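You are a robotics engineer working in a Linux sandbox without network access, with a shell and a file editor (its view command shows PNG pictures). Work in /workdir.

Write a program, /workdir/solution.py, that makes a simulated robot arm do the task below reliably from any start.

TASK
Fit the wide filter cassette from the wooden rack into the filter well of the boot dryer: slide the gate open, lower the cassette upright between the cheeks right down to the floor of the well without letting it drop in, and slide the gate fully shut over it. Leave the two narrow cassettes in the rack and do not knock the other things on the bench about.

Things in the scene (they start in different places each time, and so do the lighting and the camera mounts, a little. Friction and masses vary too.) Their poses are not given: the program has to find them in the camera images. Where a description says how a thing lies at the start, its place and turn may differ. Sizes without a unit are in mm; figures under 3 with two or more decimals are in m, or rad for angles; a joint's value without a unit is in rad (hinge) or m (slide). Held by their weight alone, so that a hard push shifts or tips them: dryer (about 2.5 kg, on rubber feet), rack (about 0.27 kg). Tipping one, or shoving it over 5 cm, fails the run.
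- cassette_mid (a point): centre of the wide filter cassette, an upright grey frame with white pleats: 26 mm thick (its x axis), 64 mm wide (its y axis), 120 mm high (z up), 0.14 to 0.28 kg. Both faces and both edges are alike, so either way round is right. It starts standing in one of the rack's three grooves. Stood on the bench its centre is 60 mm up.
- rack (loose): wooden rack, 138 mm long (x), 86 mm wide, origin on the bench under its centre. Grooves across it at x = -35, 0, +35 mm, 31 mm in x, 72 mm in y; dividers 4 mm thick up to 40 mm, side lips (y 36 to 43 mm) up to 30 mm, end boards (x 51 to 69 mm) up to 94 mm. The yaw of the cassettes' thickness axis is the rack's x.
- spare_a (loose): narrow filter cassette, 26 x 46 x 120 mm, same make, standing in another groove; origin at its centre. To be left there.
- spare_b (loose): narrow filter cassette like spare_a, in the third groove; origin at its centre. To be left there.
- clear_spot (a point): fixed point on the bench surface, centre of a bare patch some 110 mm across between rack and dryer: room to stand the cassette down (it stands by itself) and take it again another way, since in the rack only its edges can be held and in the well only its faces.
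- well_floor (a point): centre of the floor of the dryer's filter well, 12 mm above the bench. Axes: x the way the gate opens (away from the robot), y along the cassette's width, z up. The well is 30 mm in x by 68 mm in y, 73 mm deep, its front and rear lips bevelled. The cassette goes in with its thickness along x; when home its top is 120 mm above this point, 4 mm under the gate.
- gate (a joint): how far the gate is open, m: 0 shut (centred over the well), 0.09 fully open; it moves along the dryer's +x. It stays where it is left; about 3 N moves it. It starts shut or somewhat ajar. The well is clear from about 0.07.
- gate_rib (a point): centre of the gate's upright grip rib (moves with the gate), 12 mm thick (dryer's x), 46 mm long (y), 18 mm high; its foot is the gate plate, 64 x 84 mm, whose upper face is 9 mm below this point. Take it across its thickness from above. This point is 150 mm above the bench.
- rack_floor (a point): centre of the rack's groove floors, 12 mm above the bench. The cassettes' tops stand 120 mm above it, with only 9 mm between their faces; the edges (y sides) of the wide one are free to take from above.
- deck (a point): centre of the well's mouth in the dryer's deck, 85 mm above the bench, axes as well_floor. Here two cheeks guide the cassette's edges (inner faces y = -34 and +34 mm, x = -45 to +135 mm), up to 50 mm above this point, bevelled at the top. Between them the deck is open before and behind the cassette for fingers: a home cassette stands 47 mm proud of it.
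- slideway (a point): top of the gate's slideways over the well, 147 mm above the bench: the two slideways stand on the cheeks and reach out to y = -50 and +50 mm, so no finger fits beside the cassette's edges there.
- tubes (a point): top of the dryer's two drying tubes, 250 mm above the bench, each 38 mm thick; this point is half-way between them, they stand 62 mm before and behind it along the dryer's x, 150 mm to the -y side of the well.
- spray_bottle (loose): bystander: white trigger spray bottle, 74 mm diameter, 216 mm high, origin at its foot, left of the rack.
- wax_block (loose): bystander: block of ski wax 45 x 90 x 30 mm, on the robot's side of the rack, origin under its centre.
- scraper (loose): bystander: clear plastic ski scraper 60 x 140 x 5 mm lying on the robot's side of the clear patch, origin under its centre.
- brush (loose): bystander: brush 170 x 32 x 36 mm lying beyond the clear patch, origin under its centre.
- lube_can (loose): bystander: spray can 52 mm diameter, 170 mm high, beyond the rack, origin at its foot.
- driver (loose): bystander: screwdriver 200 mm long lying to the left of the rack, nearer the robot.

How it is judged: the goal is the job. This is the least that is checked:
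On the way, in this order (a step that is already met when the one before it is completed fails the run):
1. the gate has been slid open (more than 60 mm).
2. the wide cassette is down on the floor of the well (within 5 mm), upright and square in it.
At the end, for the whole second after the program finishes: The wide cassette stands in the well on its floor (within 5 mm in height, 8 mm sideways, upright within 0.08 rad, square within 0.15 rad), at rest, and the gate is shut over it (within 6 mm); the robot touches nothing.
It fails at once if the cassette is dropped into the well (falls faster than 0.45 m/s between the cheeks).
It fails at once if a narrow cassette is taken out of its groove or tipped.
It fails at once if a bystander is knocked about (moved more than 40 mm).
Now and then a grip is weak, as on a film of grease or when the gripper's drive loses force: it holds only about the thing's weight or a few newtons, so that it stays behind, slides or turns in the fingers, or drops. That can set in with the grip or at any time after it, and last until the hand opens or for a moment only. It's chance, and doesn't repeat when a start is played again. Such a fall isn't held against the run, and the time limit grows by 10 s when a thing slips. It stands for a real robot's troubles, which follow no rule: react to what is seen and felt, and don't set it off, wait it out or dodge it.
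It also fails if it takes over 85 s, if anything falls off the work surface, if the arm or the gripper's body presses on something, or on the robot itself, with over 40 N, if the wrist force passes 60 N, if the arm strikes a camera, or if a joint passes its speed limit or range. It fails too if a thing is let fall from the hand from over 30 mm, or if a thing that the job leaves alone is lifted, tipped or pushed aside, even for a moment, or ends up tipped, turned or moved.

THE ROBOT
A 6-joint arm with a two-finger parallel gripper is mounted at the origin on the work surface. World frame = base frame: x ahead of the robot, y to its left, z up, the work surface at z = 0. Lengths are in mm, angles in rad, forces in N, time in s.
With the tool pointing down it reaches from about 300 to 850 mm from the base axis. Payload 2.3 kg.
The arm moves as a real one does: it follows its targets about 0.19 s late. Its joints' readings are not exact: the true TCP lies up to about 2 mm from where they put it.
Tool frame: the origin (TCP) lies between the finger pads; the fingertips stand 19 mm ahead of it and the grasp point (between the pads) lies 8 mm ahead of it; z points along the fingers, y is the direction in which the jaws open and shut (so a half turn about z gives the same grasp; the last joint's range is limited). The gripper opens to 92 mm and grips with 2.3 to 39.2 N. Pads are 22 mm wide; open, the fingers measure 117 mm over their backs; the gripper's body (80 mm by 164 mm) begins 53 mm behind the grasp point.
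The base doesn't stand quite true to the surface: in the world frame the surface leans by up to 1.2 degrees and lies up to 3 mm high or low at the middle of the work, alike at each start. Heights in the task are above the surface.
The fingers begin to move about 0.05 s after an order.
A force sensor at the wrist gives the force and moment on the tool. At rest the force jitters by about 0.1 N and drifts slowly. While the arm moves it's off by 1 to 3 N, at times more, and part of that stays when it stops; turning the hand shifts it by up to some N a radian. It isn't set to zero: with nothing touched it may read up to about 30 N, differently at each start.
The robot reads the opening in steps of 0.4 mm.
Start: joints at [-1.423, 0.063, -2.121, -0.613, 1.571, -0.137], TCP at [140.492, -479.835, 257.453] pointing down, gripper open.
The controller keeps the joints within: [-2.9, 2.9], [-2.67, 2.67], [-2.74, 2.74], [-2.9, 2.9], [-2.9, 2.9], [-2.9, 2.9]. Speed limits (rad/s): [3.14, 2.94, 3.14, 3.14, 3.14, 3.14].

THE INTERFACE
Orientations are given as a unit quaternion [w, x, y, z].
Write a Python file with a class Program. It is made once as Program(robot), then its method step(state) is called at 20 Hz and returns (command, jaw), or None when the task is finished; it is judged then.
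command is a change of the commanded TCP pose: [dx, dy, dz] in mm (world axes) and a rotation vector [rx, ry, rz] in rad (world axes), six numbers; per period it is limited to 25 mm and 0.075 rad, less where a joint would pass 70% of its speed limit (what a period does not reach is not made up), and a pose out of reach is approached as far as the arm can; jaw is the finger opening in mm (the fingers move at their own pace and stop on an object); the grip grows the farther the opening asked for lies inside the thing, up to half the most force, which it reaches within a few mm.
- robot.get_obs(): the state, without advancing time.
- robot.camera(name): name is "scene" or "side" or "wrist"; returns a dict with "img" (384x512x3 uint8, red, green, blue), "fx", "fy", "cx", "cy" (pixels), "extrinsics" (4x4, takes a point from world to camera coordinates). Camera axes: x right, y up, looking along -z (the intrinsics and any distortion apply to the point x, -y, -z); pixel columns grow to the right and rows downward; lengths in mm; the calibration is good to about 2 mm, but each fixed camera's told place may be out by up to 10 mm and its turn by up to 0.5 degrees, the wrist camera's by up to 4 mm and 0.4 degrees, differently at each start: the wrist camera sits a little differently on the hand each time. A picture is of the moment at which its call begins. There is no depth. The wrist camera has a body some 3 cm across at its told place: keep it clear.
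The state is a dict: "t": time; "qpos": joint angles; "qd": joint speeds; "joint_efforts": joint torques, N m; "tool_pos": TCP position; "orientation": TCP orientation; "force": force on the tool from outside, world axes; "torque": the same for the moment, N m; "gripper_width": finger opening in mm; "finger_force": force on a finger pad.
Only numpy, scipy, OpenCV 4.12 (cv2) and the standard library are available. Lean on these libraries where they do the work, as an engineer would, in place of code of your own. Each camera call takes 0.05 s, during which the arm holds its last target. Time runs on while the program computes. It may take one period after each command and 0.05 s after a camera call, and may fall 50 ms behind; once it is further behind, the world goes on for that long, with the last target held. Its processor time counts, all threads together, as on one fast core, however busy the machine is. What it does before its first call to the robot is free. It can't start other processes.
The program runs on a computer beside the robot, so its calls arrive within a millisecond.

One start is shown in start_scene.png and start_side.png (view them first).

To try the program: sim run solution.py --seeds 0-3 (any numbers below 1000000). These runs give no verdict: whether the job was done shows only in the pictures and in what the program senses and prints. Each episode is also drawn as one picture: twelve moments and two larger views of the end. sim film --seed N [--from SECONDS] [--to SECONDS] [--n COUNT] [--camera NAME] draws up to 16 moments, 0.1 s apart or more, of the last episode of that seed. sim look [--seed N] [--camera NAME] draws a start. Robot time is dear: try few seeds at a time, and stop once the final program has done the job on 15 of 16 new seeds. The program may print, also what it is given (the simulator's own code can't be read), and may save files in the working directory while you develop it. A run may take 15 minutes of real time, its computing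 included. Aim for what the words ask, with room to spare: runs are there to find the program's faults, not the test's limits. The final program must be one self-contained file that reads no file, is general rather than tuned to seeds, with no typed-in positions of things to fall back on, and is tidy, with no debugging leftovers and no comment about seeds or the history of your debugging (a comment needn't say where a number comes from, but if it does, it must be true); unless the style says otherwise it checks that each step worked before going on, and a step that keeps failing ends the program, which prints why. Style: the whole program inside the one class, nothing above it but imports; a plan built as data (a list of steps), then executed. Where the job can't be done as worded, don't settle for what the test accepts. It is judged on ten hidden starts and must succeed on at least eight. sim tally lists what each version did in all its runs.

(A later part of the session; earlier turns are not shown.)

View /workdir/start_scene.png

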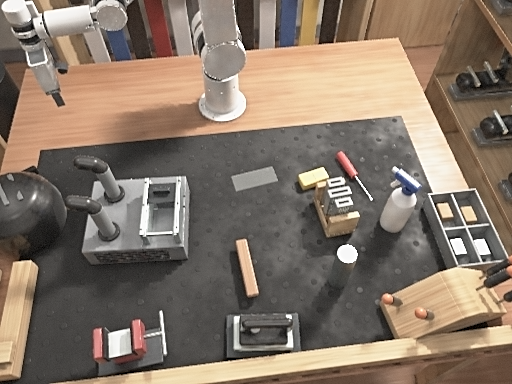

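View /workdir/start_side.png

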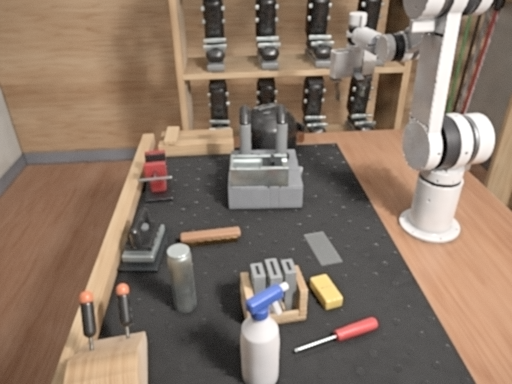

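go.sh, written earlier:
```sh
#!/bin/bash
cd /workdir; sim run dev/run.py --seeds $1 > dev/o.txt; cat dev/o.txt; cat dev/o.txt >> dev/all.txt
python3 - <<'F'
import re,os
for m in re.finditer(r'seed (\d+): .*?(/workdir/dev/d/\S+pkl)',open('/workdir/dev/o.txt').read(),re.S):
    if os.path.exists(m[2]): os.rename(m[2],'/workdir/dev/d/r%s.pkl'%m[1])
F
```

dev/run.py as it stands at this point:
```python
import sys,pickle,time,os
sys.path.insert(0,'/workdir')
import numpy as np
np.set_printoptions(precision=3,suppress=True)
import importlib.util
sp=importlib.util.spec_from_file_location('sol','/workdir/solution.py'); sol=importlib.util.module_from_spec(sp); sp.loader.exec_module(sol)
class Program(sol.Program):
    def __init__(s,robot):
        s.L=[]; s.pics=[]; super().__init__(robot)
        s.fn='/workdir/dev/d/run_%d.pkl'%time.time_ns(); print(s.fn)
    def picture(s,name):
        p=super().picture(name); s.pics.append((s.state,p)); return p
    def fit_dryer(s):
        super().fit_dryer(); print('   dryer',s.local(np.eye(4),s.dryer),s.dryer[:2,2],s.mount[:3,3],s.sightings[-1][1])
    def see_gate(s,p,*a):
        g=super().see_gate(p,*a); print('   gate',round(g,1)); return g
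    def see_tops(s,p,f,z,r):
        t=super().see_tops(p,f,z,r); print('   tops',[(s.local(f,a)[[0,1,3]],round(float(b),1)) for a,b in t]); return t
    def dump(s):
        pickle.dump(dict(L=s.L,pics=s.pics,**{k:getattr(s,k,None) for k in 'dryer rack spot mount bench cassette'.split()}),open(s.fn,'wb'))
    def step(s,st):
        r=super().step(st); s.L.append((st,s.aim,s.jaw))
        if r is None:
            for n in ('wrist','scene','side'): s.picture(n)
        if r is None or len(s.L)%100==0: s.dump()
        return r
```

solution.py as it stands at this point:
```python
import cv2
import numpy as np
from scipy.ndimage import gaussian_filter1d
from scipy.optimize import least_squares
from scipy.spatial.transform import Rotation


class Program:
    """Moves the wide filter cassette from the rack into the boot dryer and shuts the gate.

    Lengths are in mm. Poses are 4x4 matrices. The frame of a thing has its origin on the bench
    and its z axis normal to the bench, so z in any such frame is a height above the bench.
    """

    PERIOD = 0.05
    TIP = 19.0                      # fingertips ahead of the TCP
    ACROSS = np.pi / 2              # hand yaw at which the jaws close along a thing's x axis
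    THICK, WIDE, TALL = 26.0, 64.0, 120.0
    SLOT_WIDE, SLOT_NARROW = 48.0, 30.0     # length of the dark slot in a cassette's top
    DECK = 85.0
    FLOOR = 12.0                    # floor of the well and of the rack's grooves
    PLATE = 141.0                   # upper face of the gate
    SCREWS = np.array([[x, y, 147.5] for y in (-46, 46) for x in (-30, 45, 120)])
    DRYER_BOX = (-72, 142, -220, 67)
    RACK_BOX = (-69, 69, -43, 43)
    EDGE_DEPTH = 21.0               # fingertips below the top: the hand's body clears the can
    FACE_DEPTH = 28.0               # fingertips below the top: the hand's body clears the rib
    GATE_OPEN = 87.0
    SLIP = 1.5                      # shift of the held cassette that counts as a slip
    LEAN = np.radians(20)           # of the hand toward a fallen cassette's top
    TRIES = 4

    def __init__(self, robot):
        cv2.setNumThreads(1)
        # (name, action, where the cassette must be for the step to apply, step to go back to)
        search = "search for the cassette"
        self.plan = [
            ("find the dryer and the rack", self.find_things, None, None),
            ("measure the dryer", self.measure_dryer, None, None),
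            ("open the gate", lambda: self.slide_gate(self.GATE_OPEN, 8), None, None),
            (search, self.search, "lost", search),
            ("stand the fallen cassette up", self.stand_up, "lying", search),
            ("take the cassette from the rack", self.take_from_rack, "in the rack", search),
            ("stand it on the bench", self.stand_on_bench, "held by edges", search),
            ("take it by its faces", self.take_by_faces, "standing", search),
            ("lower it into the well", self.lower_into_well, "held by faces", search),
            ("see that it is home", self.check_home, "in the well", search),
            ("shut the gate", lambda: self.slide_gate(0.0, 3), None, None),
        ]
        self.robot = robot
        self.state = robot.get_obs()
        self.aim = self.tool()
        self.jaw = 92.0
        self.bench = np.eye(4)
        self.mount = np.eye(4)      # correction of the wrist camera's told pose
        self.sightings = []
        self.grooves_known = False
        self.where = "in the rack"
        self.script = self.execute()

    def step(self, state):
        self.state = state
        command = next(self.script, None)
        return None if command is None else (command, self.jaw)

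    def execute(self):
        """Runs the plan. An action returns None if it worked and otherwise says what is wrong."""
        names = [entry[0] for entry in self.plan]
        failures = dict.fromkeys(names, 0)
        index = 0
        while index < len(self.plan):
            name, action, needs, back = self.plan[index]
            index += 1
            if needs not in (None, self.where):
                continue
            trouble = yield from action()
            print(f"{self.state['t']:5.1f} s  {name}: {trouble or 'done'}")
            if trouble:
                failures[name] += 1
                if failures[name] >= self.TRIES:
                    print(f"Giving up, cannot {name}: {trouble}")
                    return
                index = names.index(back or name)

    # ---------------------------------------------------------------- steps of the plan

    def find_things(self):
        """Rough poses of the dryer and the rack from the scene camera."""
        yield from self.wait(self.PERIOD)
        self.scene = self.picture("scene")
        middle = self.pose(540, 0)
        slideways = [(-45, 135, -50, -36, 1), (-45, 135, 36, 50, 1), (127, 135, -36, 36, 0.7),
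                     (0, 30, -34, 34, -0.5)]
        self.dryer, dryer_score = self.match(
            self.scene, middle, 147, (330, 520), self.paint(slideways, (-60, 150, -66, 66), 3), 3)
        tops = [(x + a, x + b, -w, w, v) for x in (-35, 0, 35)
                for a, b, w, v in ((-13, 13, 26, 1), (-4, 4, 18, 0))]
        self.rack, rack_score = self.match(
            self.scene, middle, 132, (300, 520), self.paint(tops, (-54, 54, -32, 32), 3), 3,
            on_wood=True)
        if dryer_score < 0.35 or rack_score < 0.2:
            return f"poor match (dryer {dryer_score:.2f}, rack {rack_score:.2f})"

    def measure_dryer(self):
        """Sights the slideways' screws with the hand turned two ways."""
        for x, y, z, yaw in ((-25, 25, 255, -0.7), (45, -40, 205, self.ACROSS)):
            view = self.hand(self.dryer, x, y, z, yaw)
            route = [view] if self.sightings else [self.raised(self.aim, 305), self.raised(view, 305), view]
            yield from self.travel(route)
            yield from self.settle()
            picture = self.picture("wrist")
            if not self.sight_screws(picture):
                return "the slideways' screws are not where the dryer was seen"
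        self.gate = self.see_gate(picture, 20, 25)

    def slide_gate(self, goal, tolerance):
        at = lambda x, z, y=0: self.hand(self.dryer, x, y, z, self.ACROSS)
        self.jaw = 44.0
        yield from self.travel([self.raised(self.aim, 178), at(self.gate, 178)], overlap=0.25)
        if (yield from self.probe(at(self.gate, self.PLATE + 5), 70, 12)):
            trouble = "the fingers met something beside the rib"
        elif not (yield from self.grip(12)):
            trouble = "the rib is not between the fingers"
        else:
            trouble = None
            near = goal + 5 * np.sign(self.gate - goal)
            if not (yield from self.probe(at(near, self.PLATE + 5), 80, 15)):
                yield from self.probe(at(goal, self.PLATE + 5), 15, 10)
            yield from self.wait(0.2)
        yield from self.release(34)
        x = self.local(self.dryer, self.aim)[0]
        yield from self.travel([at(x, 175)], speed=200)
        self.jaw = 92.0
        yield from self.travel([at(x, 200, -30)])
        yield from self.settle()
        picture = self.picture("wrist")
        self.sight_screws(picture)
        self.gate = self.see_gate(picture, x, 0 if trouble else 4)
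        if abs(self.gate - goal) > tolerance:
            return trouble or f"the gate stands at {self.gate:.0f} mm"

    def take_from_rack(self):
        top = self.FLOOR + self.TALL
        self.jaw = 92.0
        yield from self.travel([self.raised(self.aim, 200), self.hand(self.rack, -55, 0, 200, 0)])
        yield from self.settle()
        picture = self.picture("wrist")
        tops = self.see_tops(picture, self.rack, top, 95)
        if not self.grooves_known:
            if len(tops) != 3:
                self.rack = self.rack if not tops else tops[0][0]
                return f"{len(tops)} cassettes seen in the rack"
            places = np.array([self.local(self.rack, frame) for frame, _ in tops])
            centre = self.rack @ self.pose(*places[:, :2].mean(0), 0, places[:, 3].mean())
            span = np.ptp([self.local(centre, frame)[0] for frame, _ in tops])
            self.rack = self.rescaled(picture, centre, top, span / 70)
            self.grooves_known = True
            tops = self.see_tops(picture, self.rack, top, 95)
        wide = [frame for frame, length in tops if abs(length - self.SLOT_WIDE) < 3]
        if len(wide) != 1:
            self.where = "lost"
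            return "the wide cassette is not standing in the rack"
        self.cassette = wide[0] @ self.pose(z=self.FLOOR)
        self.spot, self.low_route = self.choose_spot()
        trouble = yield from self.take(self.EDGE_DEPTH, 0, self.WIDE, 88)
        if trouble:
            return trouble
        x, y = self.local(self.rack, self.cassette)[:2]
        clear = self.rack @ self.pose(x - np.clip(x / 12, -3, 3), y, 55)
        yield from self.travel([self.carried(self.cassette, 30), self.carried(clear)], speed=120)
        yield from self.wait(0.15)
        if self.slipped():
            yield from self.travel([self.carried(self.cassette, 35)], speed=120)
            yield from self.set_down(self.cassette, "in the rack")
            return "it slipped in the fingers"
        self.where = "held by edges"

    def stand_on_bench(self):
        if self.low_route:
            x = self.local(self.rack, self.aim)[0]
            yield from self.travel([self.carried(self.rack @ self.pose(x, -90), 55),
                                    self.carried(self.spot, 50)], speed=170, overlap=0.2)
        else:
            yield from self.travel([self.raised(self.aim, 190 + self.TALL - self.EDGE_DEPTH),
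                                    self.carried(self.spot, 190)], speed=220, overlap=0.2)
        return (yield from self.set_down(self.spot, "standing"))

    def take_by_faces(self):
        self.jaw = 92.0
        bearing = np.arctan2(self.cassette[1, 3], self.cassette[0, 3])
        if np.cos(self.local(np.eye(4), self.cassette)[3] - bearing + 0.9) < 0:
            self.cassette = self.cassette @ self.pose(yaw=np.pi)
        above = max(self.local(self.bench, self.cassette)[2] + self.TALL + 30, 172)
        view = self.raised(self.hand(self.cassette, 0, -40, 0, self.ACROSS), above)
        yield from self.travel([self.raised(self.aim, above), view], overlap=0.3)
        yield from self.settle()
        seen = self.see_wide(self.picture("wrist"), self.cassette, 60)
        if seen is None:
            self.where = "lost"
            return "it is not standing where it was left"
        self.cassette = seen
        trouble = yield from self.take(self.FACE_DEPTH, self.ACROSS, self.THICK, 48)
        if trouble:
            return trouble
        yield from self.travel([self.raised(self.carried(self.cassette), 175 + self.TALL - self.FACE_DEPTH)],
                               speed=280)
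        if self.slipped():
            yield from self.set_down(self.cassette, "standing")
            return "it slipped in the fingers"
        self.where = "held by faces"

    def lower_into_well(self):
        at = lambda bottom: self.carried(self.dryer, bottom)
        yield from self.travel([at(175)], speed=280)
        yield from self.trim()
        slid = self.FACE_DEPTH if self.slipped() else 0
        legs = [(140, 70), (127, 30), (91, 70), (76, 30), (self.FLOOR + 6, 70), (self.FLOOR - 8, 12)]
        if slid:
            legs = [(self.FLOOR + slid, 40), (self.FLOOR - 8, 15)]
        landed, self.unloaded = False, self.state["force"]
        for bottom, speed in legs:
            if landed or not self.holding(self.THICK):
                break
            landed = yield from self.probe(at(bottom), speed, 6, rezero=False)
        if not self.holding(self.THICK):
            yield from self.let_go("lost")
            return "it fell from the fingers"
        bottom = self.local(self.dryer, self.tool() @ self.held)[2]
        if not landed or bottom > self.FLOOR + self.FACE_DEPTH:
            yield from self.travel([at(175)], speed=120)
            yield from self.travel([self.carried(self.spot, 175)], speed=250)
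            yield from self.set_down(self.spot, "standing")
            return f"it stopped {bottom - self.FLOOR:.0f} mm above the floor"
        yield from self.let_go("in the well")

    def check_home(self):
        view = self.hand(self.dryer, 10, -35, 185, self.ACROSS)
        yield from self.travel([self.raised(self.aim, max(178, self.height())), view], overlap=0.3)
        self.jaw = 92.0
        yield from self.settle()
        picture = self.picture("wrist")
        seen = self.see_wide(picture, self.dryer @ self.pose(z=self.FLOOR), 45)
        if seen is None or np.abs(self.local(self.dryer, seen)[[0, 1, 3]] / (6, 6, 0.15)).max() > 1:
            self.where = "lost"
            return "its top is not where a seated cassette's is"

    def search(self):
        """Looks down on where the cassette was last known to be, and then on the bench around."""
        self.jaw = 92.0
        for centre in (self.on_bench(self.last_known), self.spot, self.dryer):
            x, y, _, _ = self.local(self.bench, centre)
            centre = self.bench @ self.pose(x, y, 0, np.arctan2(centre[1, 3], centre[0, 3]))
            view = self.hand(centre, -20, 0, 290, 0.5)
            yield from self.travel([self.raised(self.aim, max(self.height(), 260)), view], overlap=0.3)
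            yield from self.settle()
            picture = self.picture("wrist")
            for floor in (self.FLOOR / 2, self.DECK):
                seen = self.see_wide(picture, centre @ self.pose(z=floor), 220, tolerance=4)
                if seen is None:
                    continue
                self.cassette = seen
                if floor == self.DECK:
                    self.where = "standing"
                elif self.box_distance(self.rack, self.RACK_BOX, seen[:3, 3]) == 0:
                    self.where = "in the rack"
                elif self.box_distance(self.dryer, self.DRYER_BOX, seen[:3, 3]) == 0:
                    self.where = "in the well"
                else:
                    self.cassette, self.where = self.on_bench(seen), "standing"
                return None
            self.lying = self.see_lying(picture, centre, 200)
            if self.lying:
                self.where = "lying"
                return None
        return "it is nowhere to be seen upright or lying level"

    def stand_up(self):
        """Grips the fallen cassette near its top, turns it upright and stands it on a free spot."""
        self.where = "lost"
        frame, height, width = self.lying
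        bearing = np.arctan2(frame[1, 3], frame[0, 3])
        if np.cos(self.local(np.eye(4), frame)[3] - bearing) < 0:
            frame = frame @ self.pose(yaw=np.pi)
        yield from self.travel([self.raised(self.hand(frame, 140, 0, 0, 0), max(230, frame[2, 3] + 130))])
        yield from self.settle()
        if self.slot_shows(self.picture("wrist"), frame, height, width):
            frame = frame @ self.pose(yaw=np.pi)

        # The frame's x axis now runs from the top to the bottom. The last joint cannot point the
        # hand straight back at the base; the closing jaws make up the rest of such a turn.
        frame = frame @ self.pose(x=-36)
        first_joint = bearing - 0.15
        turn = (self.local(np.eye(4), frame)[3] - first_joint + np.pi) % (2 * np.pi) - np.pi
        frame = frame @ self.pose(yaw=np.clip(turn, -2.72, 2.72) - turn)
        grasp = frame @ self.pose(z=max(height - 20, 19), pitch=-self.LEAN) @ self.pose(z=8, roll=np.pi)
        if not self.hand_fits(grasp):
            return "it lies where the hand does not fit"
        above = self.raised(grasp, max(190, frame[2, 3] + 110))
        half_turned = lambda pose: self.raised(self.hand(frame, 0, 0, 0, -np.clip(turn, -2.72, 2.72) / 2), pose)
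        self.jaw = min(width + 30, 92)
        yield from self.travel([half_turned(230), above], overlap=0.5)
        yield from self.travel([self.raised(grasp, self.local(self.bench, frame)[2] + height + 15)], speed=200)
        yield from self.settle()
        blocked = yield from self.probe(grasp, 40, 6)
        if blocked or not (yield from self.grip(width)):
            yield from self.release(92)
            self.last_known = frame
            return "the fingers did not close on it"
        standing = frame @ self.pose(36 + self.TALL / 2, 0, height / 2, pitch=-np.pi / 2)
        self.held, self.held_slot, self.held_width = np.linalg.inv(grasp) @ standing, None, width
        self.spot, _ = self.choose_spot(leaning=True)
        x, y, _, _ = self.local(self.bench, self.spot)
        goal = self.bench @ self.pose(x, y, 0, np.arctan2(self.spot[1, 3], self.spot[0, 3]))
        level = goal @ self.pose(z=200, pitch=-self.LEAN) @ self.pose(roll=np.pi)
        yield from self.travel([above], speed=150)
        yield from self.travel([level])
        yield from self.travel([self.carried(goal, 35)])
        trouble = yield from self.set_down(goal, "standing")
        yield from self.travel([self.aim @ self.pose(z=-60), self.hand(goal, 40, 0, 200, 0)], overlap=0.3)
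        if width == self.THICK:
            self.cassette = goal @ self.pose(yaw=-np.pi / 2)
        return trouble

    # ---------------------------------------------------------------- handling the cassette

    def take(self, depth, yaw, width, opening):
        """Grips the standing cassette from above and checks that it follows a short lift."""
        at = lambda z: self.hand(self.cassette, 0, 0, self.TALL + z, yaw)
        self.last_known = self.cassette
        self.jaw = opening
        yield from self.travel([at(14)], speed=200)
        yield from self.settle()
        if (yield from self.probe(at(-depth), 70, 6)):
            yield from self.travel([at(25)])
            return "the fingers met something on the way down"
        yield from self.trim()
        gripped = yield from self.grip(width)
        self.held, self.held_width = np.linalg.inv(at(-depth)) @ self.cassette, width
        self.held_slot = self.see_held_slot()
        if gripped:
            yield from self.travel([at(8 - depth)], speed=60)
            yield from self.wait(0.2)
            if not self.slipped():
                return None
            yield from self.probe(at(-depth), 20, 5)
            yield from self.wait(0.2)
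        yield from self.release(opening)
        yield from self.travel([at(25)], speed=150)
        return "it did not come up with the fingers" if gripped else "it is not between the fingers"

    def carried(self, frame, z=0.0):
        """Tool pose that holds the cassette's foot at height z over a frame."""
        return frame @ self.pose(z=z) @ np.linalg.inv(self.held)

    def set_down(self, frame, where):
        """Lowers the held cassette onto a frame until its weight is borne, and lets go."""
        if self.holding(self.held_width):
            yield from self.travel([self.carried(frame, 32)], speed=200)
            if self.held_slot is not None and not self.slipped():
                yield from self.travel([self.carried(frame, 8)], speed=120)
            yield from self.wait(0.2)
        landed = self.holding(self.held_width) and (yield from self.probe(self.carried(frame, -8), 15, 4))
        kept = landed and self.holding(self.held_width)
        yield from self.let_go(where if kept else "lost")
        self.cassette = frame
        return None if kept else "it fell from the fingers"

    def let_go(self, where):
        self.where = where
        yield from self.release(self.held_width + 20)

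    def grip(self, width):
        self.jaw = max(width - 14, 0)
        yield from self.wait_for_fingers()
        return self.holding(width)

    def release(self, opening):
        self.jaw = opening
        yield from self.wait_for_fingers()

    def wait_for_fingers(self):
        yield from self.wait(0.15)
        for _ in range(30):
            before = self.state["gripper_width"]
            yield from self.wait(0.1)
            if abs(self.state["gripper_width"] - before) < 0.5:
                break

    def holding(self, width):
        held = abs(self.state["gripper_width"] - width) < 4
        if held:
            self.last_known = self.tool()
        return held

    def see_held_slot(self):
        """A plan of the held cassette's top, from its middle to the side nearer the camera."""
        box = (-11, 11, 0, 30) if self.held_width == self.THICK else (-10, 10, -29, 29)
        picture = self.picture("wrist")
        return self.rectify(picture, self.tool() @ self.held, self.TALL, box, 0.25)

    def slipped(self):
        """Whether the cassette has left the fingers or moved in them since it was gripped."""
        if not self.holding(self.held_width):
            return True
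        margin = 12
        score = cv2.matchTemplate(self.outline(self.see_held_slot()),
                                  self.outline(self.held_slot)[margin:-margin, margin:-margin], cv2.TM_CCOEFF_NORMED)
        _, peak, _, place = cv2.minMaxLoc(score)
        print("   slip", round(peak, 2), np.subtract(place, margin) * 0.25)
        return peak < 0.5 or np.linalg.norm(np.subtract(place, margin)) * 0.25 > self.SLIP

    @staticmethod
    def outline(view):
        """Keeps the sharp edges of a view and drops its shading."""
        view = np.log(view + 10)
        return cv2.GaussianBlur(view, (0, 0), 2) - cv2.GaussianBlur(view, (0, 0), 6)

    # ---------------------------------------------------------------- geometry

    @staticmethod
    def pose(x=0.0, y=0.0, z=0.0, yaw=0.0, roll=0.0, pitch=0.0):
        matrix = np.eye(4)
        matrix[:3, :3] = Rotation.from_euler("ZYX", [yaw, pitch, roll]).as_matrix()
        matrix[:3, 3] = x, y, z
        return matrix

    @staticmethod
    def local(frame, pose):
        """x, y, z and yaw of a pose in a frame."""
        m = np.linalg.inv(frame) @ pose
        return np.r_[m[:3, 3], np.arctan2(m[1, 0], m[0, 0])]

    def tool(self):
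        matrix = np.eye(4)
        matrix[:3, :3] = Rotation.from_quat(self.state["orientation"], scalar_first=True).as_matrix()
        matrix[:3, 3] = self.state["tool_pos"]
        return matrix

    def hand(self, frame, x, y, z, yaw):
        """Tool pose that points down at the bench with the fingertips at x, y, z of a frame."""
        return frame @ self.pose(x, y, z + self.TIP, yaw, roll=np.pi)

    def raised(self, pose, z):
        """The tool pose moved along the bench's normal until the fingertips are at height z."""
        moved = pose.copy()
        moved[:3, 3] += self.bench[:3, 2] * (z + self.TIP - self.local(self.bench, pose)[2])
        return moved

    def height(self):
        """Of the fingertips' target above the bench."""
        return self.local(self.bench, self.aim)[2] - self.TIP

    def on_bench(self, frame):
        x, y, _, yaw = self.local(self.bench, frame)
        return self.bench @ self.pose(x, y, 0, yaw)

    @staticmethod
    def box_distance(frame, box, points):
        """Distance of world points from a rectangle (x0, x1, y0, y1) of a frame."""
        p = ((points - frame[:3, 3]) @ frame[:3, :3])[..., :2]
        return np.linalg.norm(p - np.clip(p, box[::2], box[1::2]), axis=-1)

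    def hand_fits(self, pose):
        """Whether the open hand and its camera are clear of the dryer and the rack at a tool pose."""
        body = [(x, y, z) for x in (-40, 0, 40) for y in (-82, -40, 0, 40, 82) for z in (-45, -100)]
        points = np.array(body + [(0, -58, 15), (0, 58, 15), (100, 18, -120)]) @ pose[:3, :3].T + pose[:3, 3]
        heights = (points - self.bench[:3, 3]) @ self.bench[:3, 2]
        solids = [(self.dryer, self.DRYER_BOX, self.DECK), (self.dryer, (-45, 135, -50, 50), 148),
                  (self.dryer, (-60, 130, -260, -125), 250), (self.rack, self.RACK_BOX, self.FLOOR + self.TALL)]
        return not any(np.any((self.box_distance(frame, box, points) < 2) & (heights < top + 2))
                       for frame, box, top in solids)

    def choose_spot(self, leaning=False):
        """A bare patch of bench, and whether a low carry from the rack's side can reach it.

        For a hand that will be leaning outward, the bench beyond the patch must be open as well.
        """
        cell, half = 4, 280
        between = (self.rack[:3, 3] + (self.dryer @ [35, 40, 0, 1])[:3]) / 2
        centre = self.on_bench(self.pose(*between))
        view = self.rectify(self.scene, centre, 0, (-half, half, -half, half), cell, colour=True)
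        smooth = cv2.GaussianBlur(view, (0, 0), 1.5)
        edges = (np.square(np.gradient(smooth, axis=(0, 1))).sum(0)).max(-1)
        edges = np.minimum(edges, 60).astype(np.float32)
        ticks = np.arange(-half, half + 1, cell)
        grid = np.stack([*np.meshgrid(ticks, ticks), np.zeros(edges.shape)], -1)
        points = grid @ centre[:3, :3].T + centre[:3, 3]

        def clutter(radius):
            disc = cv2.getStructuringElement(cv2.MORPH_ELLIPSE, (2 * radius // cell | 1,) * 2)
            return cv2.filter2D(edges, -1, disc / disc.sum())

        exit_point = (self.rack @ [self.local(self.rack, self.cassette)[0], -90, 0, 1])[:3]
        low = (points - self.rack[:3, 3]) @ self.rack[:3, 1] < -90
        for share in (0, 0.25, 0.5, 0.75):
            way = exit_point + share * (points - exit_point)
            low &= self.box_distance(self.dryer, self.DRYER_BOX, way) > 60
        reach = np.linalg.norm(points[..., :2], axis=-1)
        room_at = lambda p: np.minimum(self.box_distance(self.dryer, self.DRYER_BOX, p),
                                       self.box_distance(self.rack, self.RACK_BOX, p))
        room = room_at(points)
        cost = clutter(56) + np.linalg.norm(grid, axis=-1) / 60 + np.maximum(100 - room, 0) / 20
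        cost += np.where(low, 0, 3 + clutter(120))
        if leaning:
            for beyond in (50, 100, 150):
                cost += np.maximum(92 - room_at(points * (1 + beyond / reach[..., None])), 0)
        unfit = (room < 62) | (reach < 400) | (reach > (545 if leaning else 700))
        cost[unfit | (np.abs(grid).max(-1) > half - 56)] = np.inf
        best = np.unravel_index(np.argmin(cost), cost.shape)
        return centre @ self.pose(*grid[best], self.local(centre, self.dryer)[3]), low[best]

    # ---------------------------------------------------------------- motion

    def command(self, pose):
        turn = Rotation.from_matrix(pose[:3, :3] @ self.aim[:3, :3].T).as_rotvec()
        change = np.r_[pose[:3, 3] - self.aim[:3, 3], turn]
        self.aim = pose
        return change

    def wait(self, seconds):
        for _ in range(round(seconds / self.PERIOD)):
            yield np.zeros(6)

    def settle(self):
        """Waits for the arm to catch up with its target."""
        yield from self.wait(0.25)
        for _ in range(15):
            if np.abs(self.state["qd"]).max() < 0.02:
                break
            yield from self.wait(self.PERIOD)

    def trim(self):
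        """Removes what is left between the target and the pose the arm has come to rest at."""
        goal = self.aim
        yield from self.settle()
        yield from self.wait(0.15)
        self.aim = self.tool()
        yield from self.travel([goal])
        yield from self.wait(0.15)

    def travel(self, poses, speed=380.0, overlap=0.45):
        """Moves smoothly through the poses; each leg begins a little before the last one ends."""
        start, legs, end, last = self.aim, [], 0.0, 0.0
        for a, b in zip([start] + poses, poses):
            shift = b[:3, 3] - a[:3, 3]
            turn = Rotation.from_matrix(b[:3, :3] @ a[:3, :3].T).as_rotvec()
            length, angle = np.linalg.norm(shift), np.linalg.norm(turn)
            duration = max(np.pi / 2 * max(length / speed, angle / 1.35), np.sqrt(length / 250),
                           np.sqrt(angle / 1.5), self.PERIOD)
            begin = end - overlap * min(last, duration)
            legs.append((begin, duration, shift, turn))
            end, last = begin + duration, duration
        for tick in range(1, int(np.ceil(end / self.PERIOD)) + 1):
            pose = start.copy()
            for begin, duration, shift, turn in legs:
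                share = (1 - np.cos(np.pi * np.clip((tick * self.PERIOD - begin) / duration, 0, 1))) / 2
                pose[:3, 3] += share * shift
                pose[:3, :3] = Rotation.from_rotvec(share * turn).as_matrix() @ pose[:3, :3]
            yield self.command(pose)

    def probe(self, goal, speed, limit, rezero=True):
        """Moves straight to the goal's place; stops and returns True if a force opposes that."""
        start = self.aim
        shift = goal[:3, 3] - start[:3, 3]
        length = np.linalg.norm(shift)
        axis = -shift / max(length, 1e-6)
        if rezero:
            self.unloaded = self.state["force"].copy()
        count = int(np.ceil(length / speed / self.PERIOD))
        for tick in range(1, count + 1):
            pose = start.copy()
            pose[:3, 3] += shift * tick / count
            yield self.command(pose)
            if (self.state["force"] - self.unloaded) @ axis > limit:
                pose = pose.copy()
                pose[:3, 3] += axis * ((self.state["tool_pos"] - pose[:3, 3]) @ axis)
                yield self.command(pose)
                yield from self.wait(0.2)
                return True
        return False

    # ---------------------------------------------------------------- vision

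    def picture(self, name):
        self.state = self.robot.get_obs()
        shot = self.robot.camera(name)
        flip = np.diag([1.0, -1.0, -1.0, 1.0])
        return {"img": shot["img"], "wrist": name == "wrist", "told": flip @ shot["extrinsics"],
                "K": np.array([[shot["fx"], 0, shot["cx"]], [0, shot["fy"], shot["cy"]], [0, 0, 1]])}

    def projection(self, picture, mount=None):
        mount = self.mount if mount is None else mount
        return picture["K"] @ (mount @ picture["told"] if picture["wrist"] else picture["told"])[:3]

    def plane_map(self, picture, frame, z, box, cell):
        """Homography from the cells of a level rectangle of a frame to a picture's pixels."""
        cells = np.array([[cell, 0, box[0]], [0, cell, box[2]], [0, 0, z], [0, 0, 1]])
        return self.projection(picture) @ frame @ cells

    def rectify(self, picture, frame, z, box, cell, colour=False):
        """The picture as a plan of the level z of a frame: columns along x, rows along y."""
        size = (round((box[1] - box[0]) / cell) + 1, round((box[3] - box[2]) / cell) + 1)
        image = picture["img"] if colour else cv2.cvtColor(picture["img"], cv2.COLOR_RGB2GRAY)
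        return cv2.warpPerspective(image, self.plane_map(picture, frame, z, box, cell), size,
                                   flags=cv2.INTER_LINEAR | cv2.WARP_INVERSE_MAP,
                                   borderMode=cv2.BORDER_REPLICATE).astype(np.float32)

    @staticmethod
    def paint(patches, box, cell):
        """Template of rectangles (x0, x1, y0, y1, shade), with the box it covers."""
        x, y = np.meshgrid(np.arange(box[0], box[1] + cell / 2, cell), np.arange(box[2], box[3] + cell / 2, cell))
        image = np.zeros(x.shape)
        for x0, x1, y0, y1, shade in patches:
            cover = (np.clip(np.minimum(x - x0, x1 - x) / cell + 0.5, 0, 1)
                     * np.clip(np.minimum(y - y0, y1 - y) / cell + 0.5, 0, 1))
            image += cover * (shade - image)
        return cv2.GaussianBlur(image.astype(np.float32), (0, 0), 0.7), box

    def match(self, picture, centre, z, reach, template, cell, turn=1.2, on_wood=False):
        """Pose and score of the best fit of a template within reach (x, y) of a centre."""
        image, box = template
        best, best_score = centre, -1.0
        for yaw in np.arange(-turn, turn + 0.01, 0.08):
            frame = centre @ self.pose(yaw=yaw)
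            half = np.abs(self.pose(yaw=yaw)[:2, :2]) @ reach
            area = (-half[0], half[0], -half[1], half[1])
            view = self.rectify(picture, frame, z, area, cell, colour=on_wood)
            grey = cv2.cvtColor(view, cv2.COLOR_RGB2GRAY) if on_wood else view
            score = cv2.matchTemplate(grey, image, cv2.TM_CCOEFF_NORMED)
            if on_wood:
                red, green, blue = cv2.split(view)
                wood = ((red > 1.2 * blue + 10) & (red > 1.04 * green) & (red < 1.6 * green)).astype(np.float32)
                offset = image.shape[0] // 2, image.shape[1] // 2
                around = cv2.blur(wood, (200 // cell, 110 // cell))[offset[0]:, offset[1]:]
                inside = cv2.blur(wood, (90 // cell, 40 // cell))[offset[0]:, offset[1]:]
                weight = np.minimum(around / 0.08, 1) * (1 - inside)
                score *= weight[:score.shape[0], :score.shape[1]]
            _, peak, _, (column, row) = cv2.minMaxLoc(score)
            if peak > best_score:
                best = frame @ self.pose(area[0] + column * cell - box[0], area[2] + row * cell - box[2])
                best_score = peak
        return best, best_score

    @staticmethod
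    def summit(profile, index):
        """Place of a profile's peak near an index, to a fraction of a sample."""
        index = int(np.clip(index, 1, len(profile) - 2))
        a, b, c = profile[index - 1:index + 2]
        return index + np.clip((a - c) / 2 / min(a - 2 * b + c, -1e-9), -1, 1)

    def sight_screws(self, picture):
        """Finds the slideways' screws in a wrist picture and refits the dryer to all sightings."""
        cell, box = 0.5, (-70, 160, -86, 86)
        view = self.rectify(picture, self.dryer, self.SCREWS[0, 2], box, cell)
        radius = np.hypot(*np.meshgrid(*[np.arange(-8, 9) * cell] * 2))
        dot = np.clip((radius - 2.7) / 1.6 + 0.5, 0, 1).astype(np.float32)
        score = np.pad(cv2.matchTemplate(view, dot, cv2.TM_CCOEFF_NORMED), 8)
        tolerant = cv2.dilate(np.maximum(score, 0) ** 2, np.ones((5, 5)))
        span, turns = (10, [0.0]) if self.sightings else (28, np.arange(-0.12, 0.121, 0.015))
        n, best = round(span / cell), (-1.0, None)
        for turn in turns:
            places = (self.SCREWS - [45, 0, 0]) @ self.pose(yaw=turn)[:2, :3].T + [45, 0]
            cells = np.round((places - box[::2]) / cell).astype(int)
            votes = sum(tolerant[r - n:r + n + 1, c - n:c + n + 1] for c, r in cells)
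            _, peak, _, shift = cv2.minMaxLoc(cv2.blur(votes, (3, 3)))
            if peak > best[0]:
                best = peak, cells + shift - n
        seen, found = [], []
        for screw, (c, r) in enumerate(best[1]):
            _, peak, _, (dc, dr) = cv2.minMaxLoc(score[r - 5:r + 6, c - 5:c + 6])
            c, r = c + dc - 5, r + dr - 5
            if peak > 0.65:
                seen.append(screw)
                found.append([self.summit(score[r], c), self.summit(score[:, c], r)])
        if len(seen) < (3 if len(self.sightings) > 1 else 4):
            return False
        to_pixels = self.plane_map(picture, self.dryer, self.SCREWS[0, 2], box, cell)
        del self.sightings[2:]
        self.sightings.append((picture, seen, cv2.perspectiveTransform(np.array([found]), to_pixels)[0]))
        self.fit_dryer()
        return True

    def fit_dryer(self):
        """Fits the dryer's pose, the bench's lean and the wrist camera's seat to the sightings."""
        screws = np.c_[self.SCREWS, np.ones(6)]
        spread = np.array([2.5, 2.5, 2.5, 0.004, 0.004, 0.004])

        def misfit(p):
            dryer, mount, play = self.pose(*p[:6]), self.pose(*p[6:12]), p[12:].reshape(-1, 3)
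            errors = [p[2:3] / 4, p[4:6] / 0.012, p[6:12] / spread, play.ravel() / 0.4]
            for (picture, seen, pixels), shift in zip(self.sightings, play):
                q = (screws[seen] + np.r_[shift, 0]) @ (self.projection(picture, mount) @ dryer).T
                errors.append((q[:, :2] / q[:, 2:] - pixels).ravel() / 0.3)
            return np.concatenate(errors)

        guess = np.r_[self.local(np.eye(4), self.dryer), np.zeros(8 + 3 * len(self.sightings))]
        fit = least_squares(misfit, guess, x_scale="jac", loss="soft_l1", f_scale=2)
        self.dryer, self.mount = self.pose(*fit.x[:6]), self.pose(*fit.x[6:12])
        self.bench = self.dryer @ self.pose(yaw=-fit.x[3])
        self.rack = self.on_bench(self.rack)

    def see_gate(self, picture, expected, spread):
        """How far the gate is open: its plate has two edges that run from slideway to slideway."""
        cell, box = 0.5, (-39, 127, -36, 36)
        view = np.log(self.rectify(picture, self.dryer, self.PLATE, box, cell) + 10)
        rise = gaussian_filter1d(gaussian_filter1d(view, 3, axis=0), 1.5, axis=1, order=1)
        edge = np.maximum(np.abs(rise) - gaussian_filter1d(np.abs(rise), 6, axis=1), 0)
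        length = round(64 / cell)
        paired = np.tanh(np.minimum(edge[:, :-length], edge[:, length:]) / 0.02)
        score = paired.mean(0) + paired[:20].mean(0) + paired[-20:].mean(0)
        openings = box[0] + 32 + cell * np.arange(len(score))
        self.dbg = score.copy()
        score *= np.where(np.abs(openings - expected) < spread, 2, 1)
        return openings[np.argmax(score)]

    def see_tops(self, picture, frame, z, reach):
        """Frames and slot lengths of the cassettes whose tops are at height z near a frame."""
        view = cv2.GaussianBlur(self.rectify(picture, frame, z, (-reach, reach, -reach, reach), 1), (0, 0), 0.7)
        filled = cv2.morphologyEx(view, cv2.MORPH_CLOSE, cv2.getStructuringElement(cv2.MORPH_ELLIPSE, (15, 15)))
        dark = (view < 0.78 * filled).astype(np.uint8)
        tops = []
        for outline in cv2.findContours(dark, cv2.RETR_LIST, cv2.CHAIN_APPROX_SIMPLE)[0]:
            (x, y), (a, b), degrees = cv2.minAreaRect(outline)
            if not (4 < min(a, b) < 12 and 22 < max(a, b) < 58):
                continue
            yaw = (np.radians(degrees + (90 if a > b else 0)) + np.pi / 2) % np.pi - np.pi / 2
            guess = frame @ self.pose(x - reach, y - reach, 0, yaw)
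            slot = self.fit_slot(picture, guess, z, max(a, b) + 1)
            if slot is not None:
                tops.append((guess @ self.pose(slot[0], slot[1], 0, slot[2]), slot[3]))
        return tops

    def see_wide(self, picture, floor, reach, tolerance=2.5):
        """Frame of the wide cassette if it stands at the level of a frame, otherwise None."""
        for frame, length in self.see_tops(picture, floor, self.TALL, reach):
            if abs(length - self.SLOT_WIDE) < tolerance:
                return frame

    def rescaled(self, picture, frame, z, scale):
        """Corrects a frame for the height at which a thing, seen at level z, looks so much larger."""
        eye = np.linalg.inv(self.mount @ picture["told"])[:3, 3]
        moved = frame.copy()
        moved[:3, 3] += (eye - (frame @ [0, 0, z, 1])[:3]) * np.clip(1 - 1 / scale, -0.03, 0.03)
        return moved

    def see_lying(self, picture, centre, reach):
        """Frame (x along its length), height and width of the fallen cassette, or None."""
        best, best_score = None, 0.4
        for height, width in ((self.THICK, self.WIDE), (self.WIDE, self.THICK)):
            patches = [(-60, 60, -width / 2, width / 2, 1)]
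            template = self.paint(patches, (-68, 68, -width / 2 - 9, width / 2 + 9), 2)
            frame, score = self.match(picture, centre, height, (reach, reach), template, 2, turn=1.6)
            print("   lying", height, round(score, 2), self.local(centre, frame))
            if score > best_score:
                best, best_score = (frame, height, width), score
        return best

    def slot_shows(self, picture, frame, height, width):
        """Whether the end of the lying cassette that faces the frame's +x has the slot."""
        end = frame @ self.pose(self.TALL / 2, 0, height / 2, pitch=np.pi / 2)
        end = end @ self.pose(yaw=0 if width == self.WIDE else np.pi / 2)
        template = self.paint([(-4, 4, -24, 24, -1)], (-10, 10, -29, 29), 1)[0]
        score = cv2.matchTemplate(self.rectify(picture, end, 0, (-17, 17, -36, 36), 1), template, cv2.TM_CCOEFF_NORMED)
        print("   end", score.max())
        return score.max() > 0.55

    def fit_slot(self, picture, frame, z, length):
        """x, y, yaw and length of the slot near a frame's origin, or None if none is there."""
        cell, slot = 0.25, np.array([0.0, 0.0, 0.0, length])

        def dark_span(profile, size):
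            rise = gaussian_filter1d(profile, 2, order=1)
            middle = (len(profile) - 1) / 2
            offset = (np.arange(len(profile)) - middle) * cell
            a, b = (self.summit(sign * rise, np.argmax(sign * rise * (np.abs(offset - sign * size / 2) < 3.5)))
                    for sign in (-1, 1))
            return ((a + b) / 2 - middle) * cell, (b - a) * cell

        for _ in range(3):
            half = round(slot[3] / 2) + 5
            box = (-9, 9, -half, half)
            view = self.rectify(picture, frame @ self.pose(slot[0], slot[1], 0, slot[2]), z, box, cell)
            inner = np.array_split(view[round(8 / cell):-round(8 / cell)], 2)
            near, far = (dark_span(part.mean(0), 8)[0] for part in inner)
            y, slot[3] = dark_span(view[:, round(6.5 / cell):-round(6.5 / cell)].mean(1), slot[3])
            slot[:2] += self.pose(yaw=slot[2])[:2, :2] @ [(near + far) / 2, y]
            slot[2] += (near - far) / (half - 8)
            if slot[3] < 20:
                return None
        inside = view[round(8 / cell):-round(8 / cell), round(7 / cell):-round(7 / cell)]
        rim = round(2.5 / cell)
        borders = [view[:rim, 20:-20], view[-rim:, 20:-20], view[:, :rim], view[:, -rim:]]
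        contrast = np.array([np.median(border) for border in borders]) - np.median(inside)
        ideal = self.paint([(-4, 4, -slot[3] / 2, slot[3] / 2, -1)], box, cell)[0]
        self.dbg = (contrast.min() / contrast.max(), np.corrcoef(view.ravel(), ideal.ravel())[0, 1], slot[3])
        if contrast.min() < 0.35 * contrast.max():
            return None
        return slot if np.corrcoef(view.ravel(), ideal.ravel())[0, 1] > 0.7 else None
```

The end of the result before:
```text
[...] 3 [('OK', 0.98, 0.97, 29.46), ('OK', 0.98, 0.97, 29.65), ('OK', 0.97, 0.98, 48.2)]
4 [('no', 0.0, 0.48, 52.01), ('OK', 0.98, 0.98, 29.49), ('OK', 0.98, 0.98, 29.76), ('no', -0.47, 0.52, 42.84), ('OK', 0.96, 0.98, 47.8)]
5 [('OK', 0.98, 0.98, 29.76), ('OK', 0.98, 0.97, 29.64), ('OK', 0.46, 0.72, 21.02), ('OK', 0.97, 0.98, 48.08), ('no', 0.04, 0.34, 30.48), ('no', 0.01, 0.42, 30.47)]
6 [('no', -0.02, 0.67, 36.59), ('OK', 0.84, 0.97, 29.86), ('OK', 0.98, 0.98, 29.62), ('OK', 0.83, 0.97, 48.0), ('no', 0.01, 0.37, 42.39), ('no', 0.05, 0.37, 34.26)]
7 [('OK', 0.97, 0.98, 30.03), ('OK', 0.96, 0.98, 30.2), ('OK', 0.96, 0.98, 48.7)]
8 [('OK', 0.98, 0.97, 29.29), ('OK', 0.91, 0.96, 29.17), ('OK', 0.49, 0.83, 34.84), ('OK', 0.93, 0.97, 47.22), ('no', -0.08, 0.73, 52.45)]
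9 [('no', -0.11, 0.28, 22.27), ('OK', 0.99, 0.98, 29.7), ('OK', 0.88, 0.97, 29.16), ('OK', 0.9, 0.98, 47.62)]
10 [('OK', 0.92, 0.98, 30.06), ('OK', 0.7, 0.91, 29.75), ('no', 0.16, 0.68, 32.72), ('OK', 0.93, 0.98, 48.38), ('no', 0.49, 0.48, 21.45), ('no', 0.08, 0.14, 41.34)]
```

```bash
cd /workdir/dev; cat > ed.py <<'E'
s=open('/workdir/solution.py').read()
def rep(a,b):
    global s
    assert a in s,a
    s=s.replace(a,b)
def between(a,b,new):
    global s
    i=s.index(a); j=s.index(b,i); s=s[:i]+new+s[j:]
def done(): open('/workdir/solution.py','w').write(s)
def text(): return s
E
python3 - <<'E'
from ed import *
between("        inside = view[round(8","> 0.7 else None","""        ideal = self.paint([(-4, 4, -slot[3] / 2, slot[3] / 2, -1)], box, cell)[0]
        return slot, np.corrcoef(view.ravel(), ideal.ravel())[0, 1]@@""")
rep("@@> 0.7 else None","")
rep("""                return None
        ideal""","""                return slot, 0.0
        ideal""")
rep('''"""x, y, yaw and length of the slot near a frame's origin, or None if none is there."""''','''"""(x, y, yaw, length) of the slot near a frame's origin, and how much it looks like one."""''')
between("            slot = self.fit_slot(picture, guess","    def see_wide",'''            slot, score = self.fit_slot(picture, guess, z, max(a, b) + 1)
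            if score > least:
                tops.append((score, guess @ self.pose(slot[0], slot[1], 0, slot[2]), slot[3]))
        return [top[1:] for top in sorted(tops, key=lambda top: -top[0])[:3]]

''')
rep("def see_tops(self, picture, frame, z, reach):","def see_tops(self, picture, frame, z, reach, least=0.8):")
rep("self.see_tops(picture, floor, self.TALL, reach):","self.see_tops(picture, floor, self.TALL, reach, least=0.86):")
rep('''        held = abs(self.state["gripper_width"] - width) < 4
        if held:
            self.last_known = self.tool()
        return held
''','''        return abs(self.state["gripper_width"] - width) < 4
''')
rep('''        self.state = state
''','''        self.state = state
        if state["finger_force"] > 1:
            self.last_known = self.tool()
''')
rep('''        half_turned = lambda pose: self.raised(self.hand(frame, 0, 0, 0, -np.clip(turn, -2.72, 2.72) / 2), pose)
''','')
rep("self.travel([half_turned(230), above], overlap=0.5)","self.travel([above])")
rep("max(height - 20, 19)","max(height - 20, 18)")
rep('''            length, angle = np.linalg.norm(shift)''','''            if abs(turn[2]) > 2 and turn[2] * (self.twist(b) - self.twist(a)) < 0:
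                turn *= 1 - 2 * np.pi / np.linalg.norm(turn)    # the way round that the last joint allows
            length, angle = np.linalg.norm(shift)''')
rep('''    def height(self):''','''    @staticmethod
    def twist(pose):
        """Heading of a pose's x axis against the arm's plane: minus the last joint's angle there."""
        heading = np.arctan2(pose[1, 0], pose[0, 0]) - np.arctan2(pose[1, 3], pose[0, 3]) + 0.15
        return (heading + np.pi) % (2 * np.pi) - np.pi

    def facing_out(self, pose):
        """Frame on the bench under a pose, its x axis pointing away from the robot's base."""
        return self.on_bench(self.pose(*pose[:3, 3], np.arctan2(pose[1, 3], pose[0, 3])))

    def height(self):''')
rep('''        bearing = np.arctan2(self.cassette[1, 3], self.cassette[0, 3])
        if np.cos(self.local(np.eye(4), self.cassette)[3] - bearing + 0.9) < 0:
''','''        if np.cos(self.twist(self.cassette) + 0.75) < 0:
''')
rep('''        for centre in (self.on_bench(self.last_known), self.spot, self.dryer):
            x, y, _, _ = self.local(self.bench, centre)
            centre = self.bench @ self.pose(x, y, 0, np.arctan2(centre[1, 3], centre[0, 3]))
''','''        for centre in map(self.facing_out, (self.last_known, self.spot, self.dryer)):
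''')
rep('''        bearing = np.arctan2(frame[1, 3], frame[0, 3])
        if np.cos(self.local(np.eye(4), frame)[3] - bearing) < 0:
''','''        if np.cos(self.twist(frame)) < 0:
''')
rep('''        first_joint = bearing - 0.15
        turn = (self.local(np.eye(4), frame)[3] - first_joint + np.pi) % (2 * np.pi) - np.pi
''','''        turn = self.twist(frame)
''')
rep('''        x, y, _, _ = self.local(self.bench, self.spot)
        goal = self.bench @ self.pose(x, y, 0, np.arctan2(self.spot[1, 3], self.spot[0, 3]))
''','''        goal = self.facing_out(self.spot)
''')
rep('''        if dryer_score < 0.35''','''        self.spot = self.last_known = self.rack
        if dryer_score < 0.35''')
done()
E
python3 - <<'E'
s=open('run.py').read()
s=s.replace("def see_tops(s,p,f,z,r):","def see_tops(s,p,f,z,r,**k):").replace("see_tops(p,f,z,r)","see_tops(p,f,z,r,**k)")
s=s.replace("        s.fn=","        s.inj=eval(open('/workdir/dev/inject.txt').read()); s.grips=[]\n        s.fn=")
s=s.replace("    def dump(","    def grip(s,w):\n        r=yield from super().grip(w); s.grips.append(s.state['t']); return r\n    def dump(")
s=s.replace("        return r\n","""        if r is not None and s.inj and len(s.grips)>s.inj[0] and 0<st['t']-s.grips[s.inj[0]]-s.inj[1]<s.inj[2]:
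            r=(r[0],s.held_width+s.inj[3])
        if s.jaw<st['gripper_width']-8 and 0<st['finger_force']<17 and abs(st['gripper_width']-s.L[-2][0]['gripper_width'])<.5: print('   weak',round(st['t'],2),round(st['finger_force'],1))
        return r
""")
open('run.py','w').write(s)
E
echo None > inject.txt; ./go.sh 11 | grep -v /workdir;  echo "(2,1.5,0.5,1.5)" > inject.txt; ./go.sh 12-13 | grep -v "/workdir\|dryer \["
```

```text
seed 11: ran (42.46 s, 0.11 s of it while the program computed)
  peaks (forces smoothed over 0.04 s; joint_speed as a share of its limit): {'wrist_N': 11.99, 'joint_speed': 0.44}
  printed:
      0.1 s  find the dryer and the rack: done
       dryer [ 563.084 -174.158   -0.494   -0.241] [-0.01  -0.002] [ 0.    -0.058  0.184] [0, 1, 3, 4, 5]
       dryer [ 568.169 -175.114   -0.668   -0.243] [-0.016  0.003] [2.399 1.728 0.793] [0, 1, 2, 3, 4, 5]
       gate 4.0
      6.3 s  measure the dryer: done
       dryer [ 568.369 -174.965   -0.792   -0.242] [-0.018  0.002] [2.272 1.662 0.804] [0, 1, 2, 3, 4, 5]
       gate 87.0
     11.1 s  open the gate: done
       tops [(array([48.978,  0.639,  0.033]), 30.2), (array([-22.197,  -1.418,   0.035]), 48.1), (array([13.391, -0.532,  0.021]), 30.1)]
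       tops [(array([35.001,  0.024,  0.003]), 29.7), (array([-34.996,   0.069,   0.005]), 47.3), (array([-0.004, -0.092, -0.008]), 29.6)]
       slip 0.99 [0. 0.]
       slip 0.99 [0. 0.]
     17.5 s  take the cassette from the rack: done
       slip 0.99 [0. 0.]
     21.6 s  stand it on the bench: done
       tops [(array([ 1.112, -0.818, -0.007]), 47.8)]
       slip 0.99 [0. 0.]
       slip 0.99 [0. 0.]
     28.2 s  take it by its faces: done
       slip 1.0 [0. 0.]
     35.0 s  lower it into the well: done
       tops [(array([ 1.408, -0.391,  0.004]), 47.0)]
     36.1 s  see that it is home: done
       dryer [ 567.733 -175.14    -0.579   -0.242] [-0.014  0.003] [2.595 1.868 0.774] [0, 1, 2, 3, 4, 5]
       gate 0.5
     41.0 s  shut the gate: done
1 run
seed 12: stopped at 51.35 s: the arm or the gripper's body pressed on something with over 40 N (arm upper on scraper_c0) (51.35 s, 0.27 s of it while the program computed)
  peaks (forces smoothed over 0.04 s; joint_speed as a share of its limit): {'wrist_N': 14.65, 'joint_speed': 0.69}
  printed:
      0.1 s  find the dryer and the rack: done
       gate 9.0
      6.0 s  measure the dryer: done
       gate 87.0
     10.8 s  open the gate: done
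       tops [(array([31.329,  6.831, -0.108]), 30.0), (array([-39.115,  14.621,  -0.107]), 48.1), (array([-3.917, 10.685, -0.107]), 29.6)]
       tops [(array([35.007, -0.093, -0.001]), 29.6), (array([-34.993,   0.116,   0.   ]), 47.5), (array([-0.015, -0.029,  0.001]), 29.3)]
       slip 1.0 [0. 0.]
       slip 1.0 [0. 0.]
     16.9 s  take the cassette from the rack: done
       slip 0.99 [0. 0.]
     21.2 s  stand it on the bench: done
       tops [(array([ 1.283, -0.89 , -0.005]), 47.8)]
       slip 1.0 [0. 0.]
       slip 1.0 [0. 0.]
     28.1 s  take it by its faces: done
     30.8 s  lower it into the well: it fell from the fingers
       tops []
       tops []
       lying 26.0 0.85 [-84.057  25.915   0.     -0.24 ]
       lying 64.0 0.82 [148.801  12.692   0.      0.32 ]
     32.4 s  search for the cassette: done
       end 0.21908039
     47.4 s  stand the fallen cassette up: it fell from the fingers
       tops [(array([-23.965,  -0.064,  -0.008]), 46.6)]
     48.8 s  search for the cassette: done
       tops [(array([-0.729, -1.41 ,  0.007]), 47.7)]
seed 13: ran (51.95 s, 0.3 s of it while the program computed)
  peaks (forces smoothed over 0.04 s; joint_speed as a share of its limit): {'wrist_N': 13.02, 'joint_speed': 0.63}
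  printed:
      0.1 s  find the dryer and the rack: done
       gate 1.5
      6.2 s  measure the dryer: done
       gate 87.0
     11.2 s  open the gate: done
       tops [(array([37.408, -0.557, -0.026]), 30.1), (array([ 2.112,  0.461, -0.024]), 48.1), (array([-33.129,   1.325,  -0.029]), 29.7)]
       tops [(array([35.009, -0.047,  0.   ]), 29.9), (array([-0.02 ,  0.051,  0.003]), 47.7), (array([-34.99 ,  -0.01 ,  -0.003]), 29.5)]
       slip 1.0 [0. 0.]
       slip 1.0 [0. 0.]
     17.1 s  take the cassette from the rack: done
       slip 0.97 [0. 0.]
     21.2 s  stand it on the bench: done
       tops [(array([ 1.004, -0.642, -0.003]), 47.6)]
       slip 1.0 [0. 0.]
       slip 1.0 [0. 0.]
     27.9 s  take it by its faces: done
     30.5 s  lower it into the well: it fell from the fingers
       tops [(array([  8.209, 169.764,   0.302]), 30.5), (array([-4.707,  2.521, -0.298]), 46.6)]
     31.9 s  search for the cassette: done
       tops [(array([-1.545, -1.319, -0.004]), 47.5)]
       slip 1.0 [0. 0.]
       slip 1.0 [0. 0.]
     38.0 s  take it by its faces: done
       slip 1.0 [0. 0.]
     44.5 s  lower it into the well: done
       tops [(array([ 0.954, -0.526,  0.   ]), 47.3)]
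     45.5 s  see that it is home: done
       gate 0.0
     50.5 s  shut the gate: done
2 run
```

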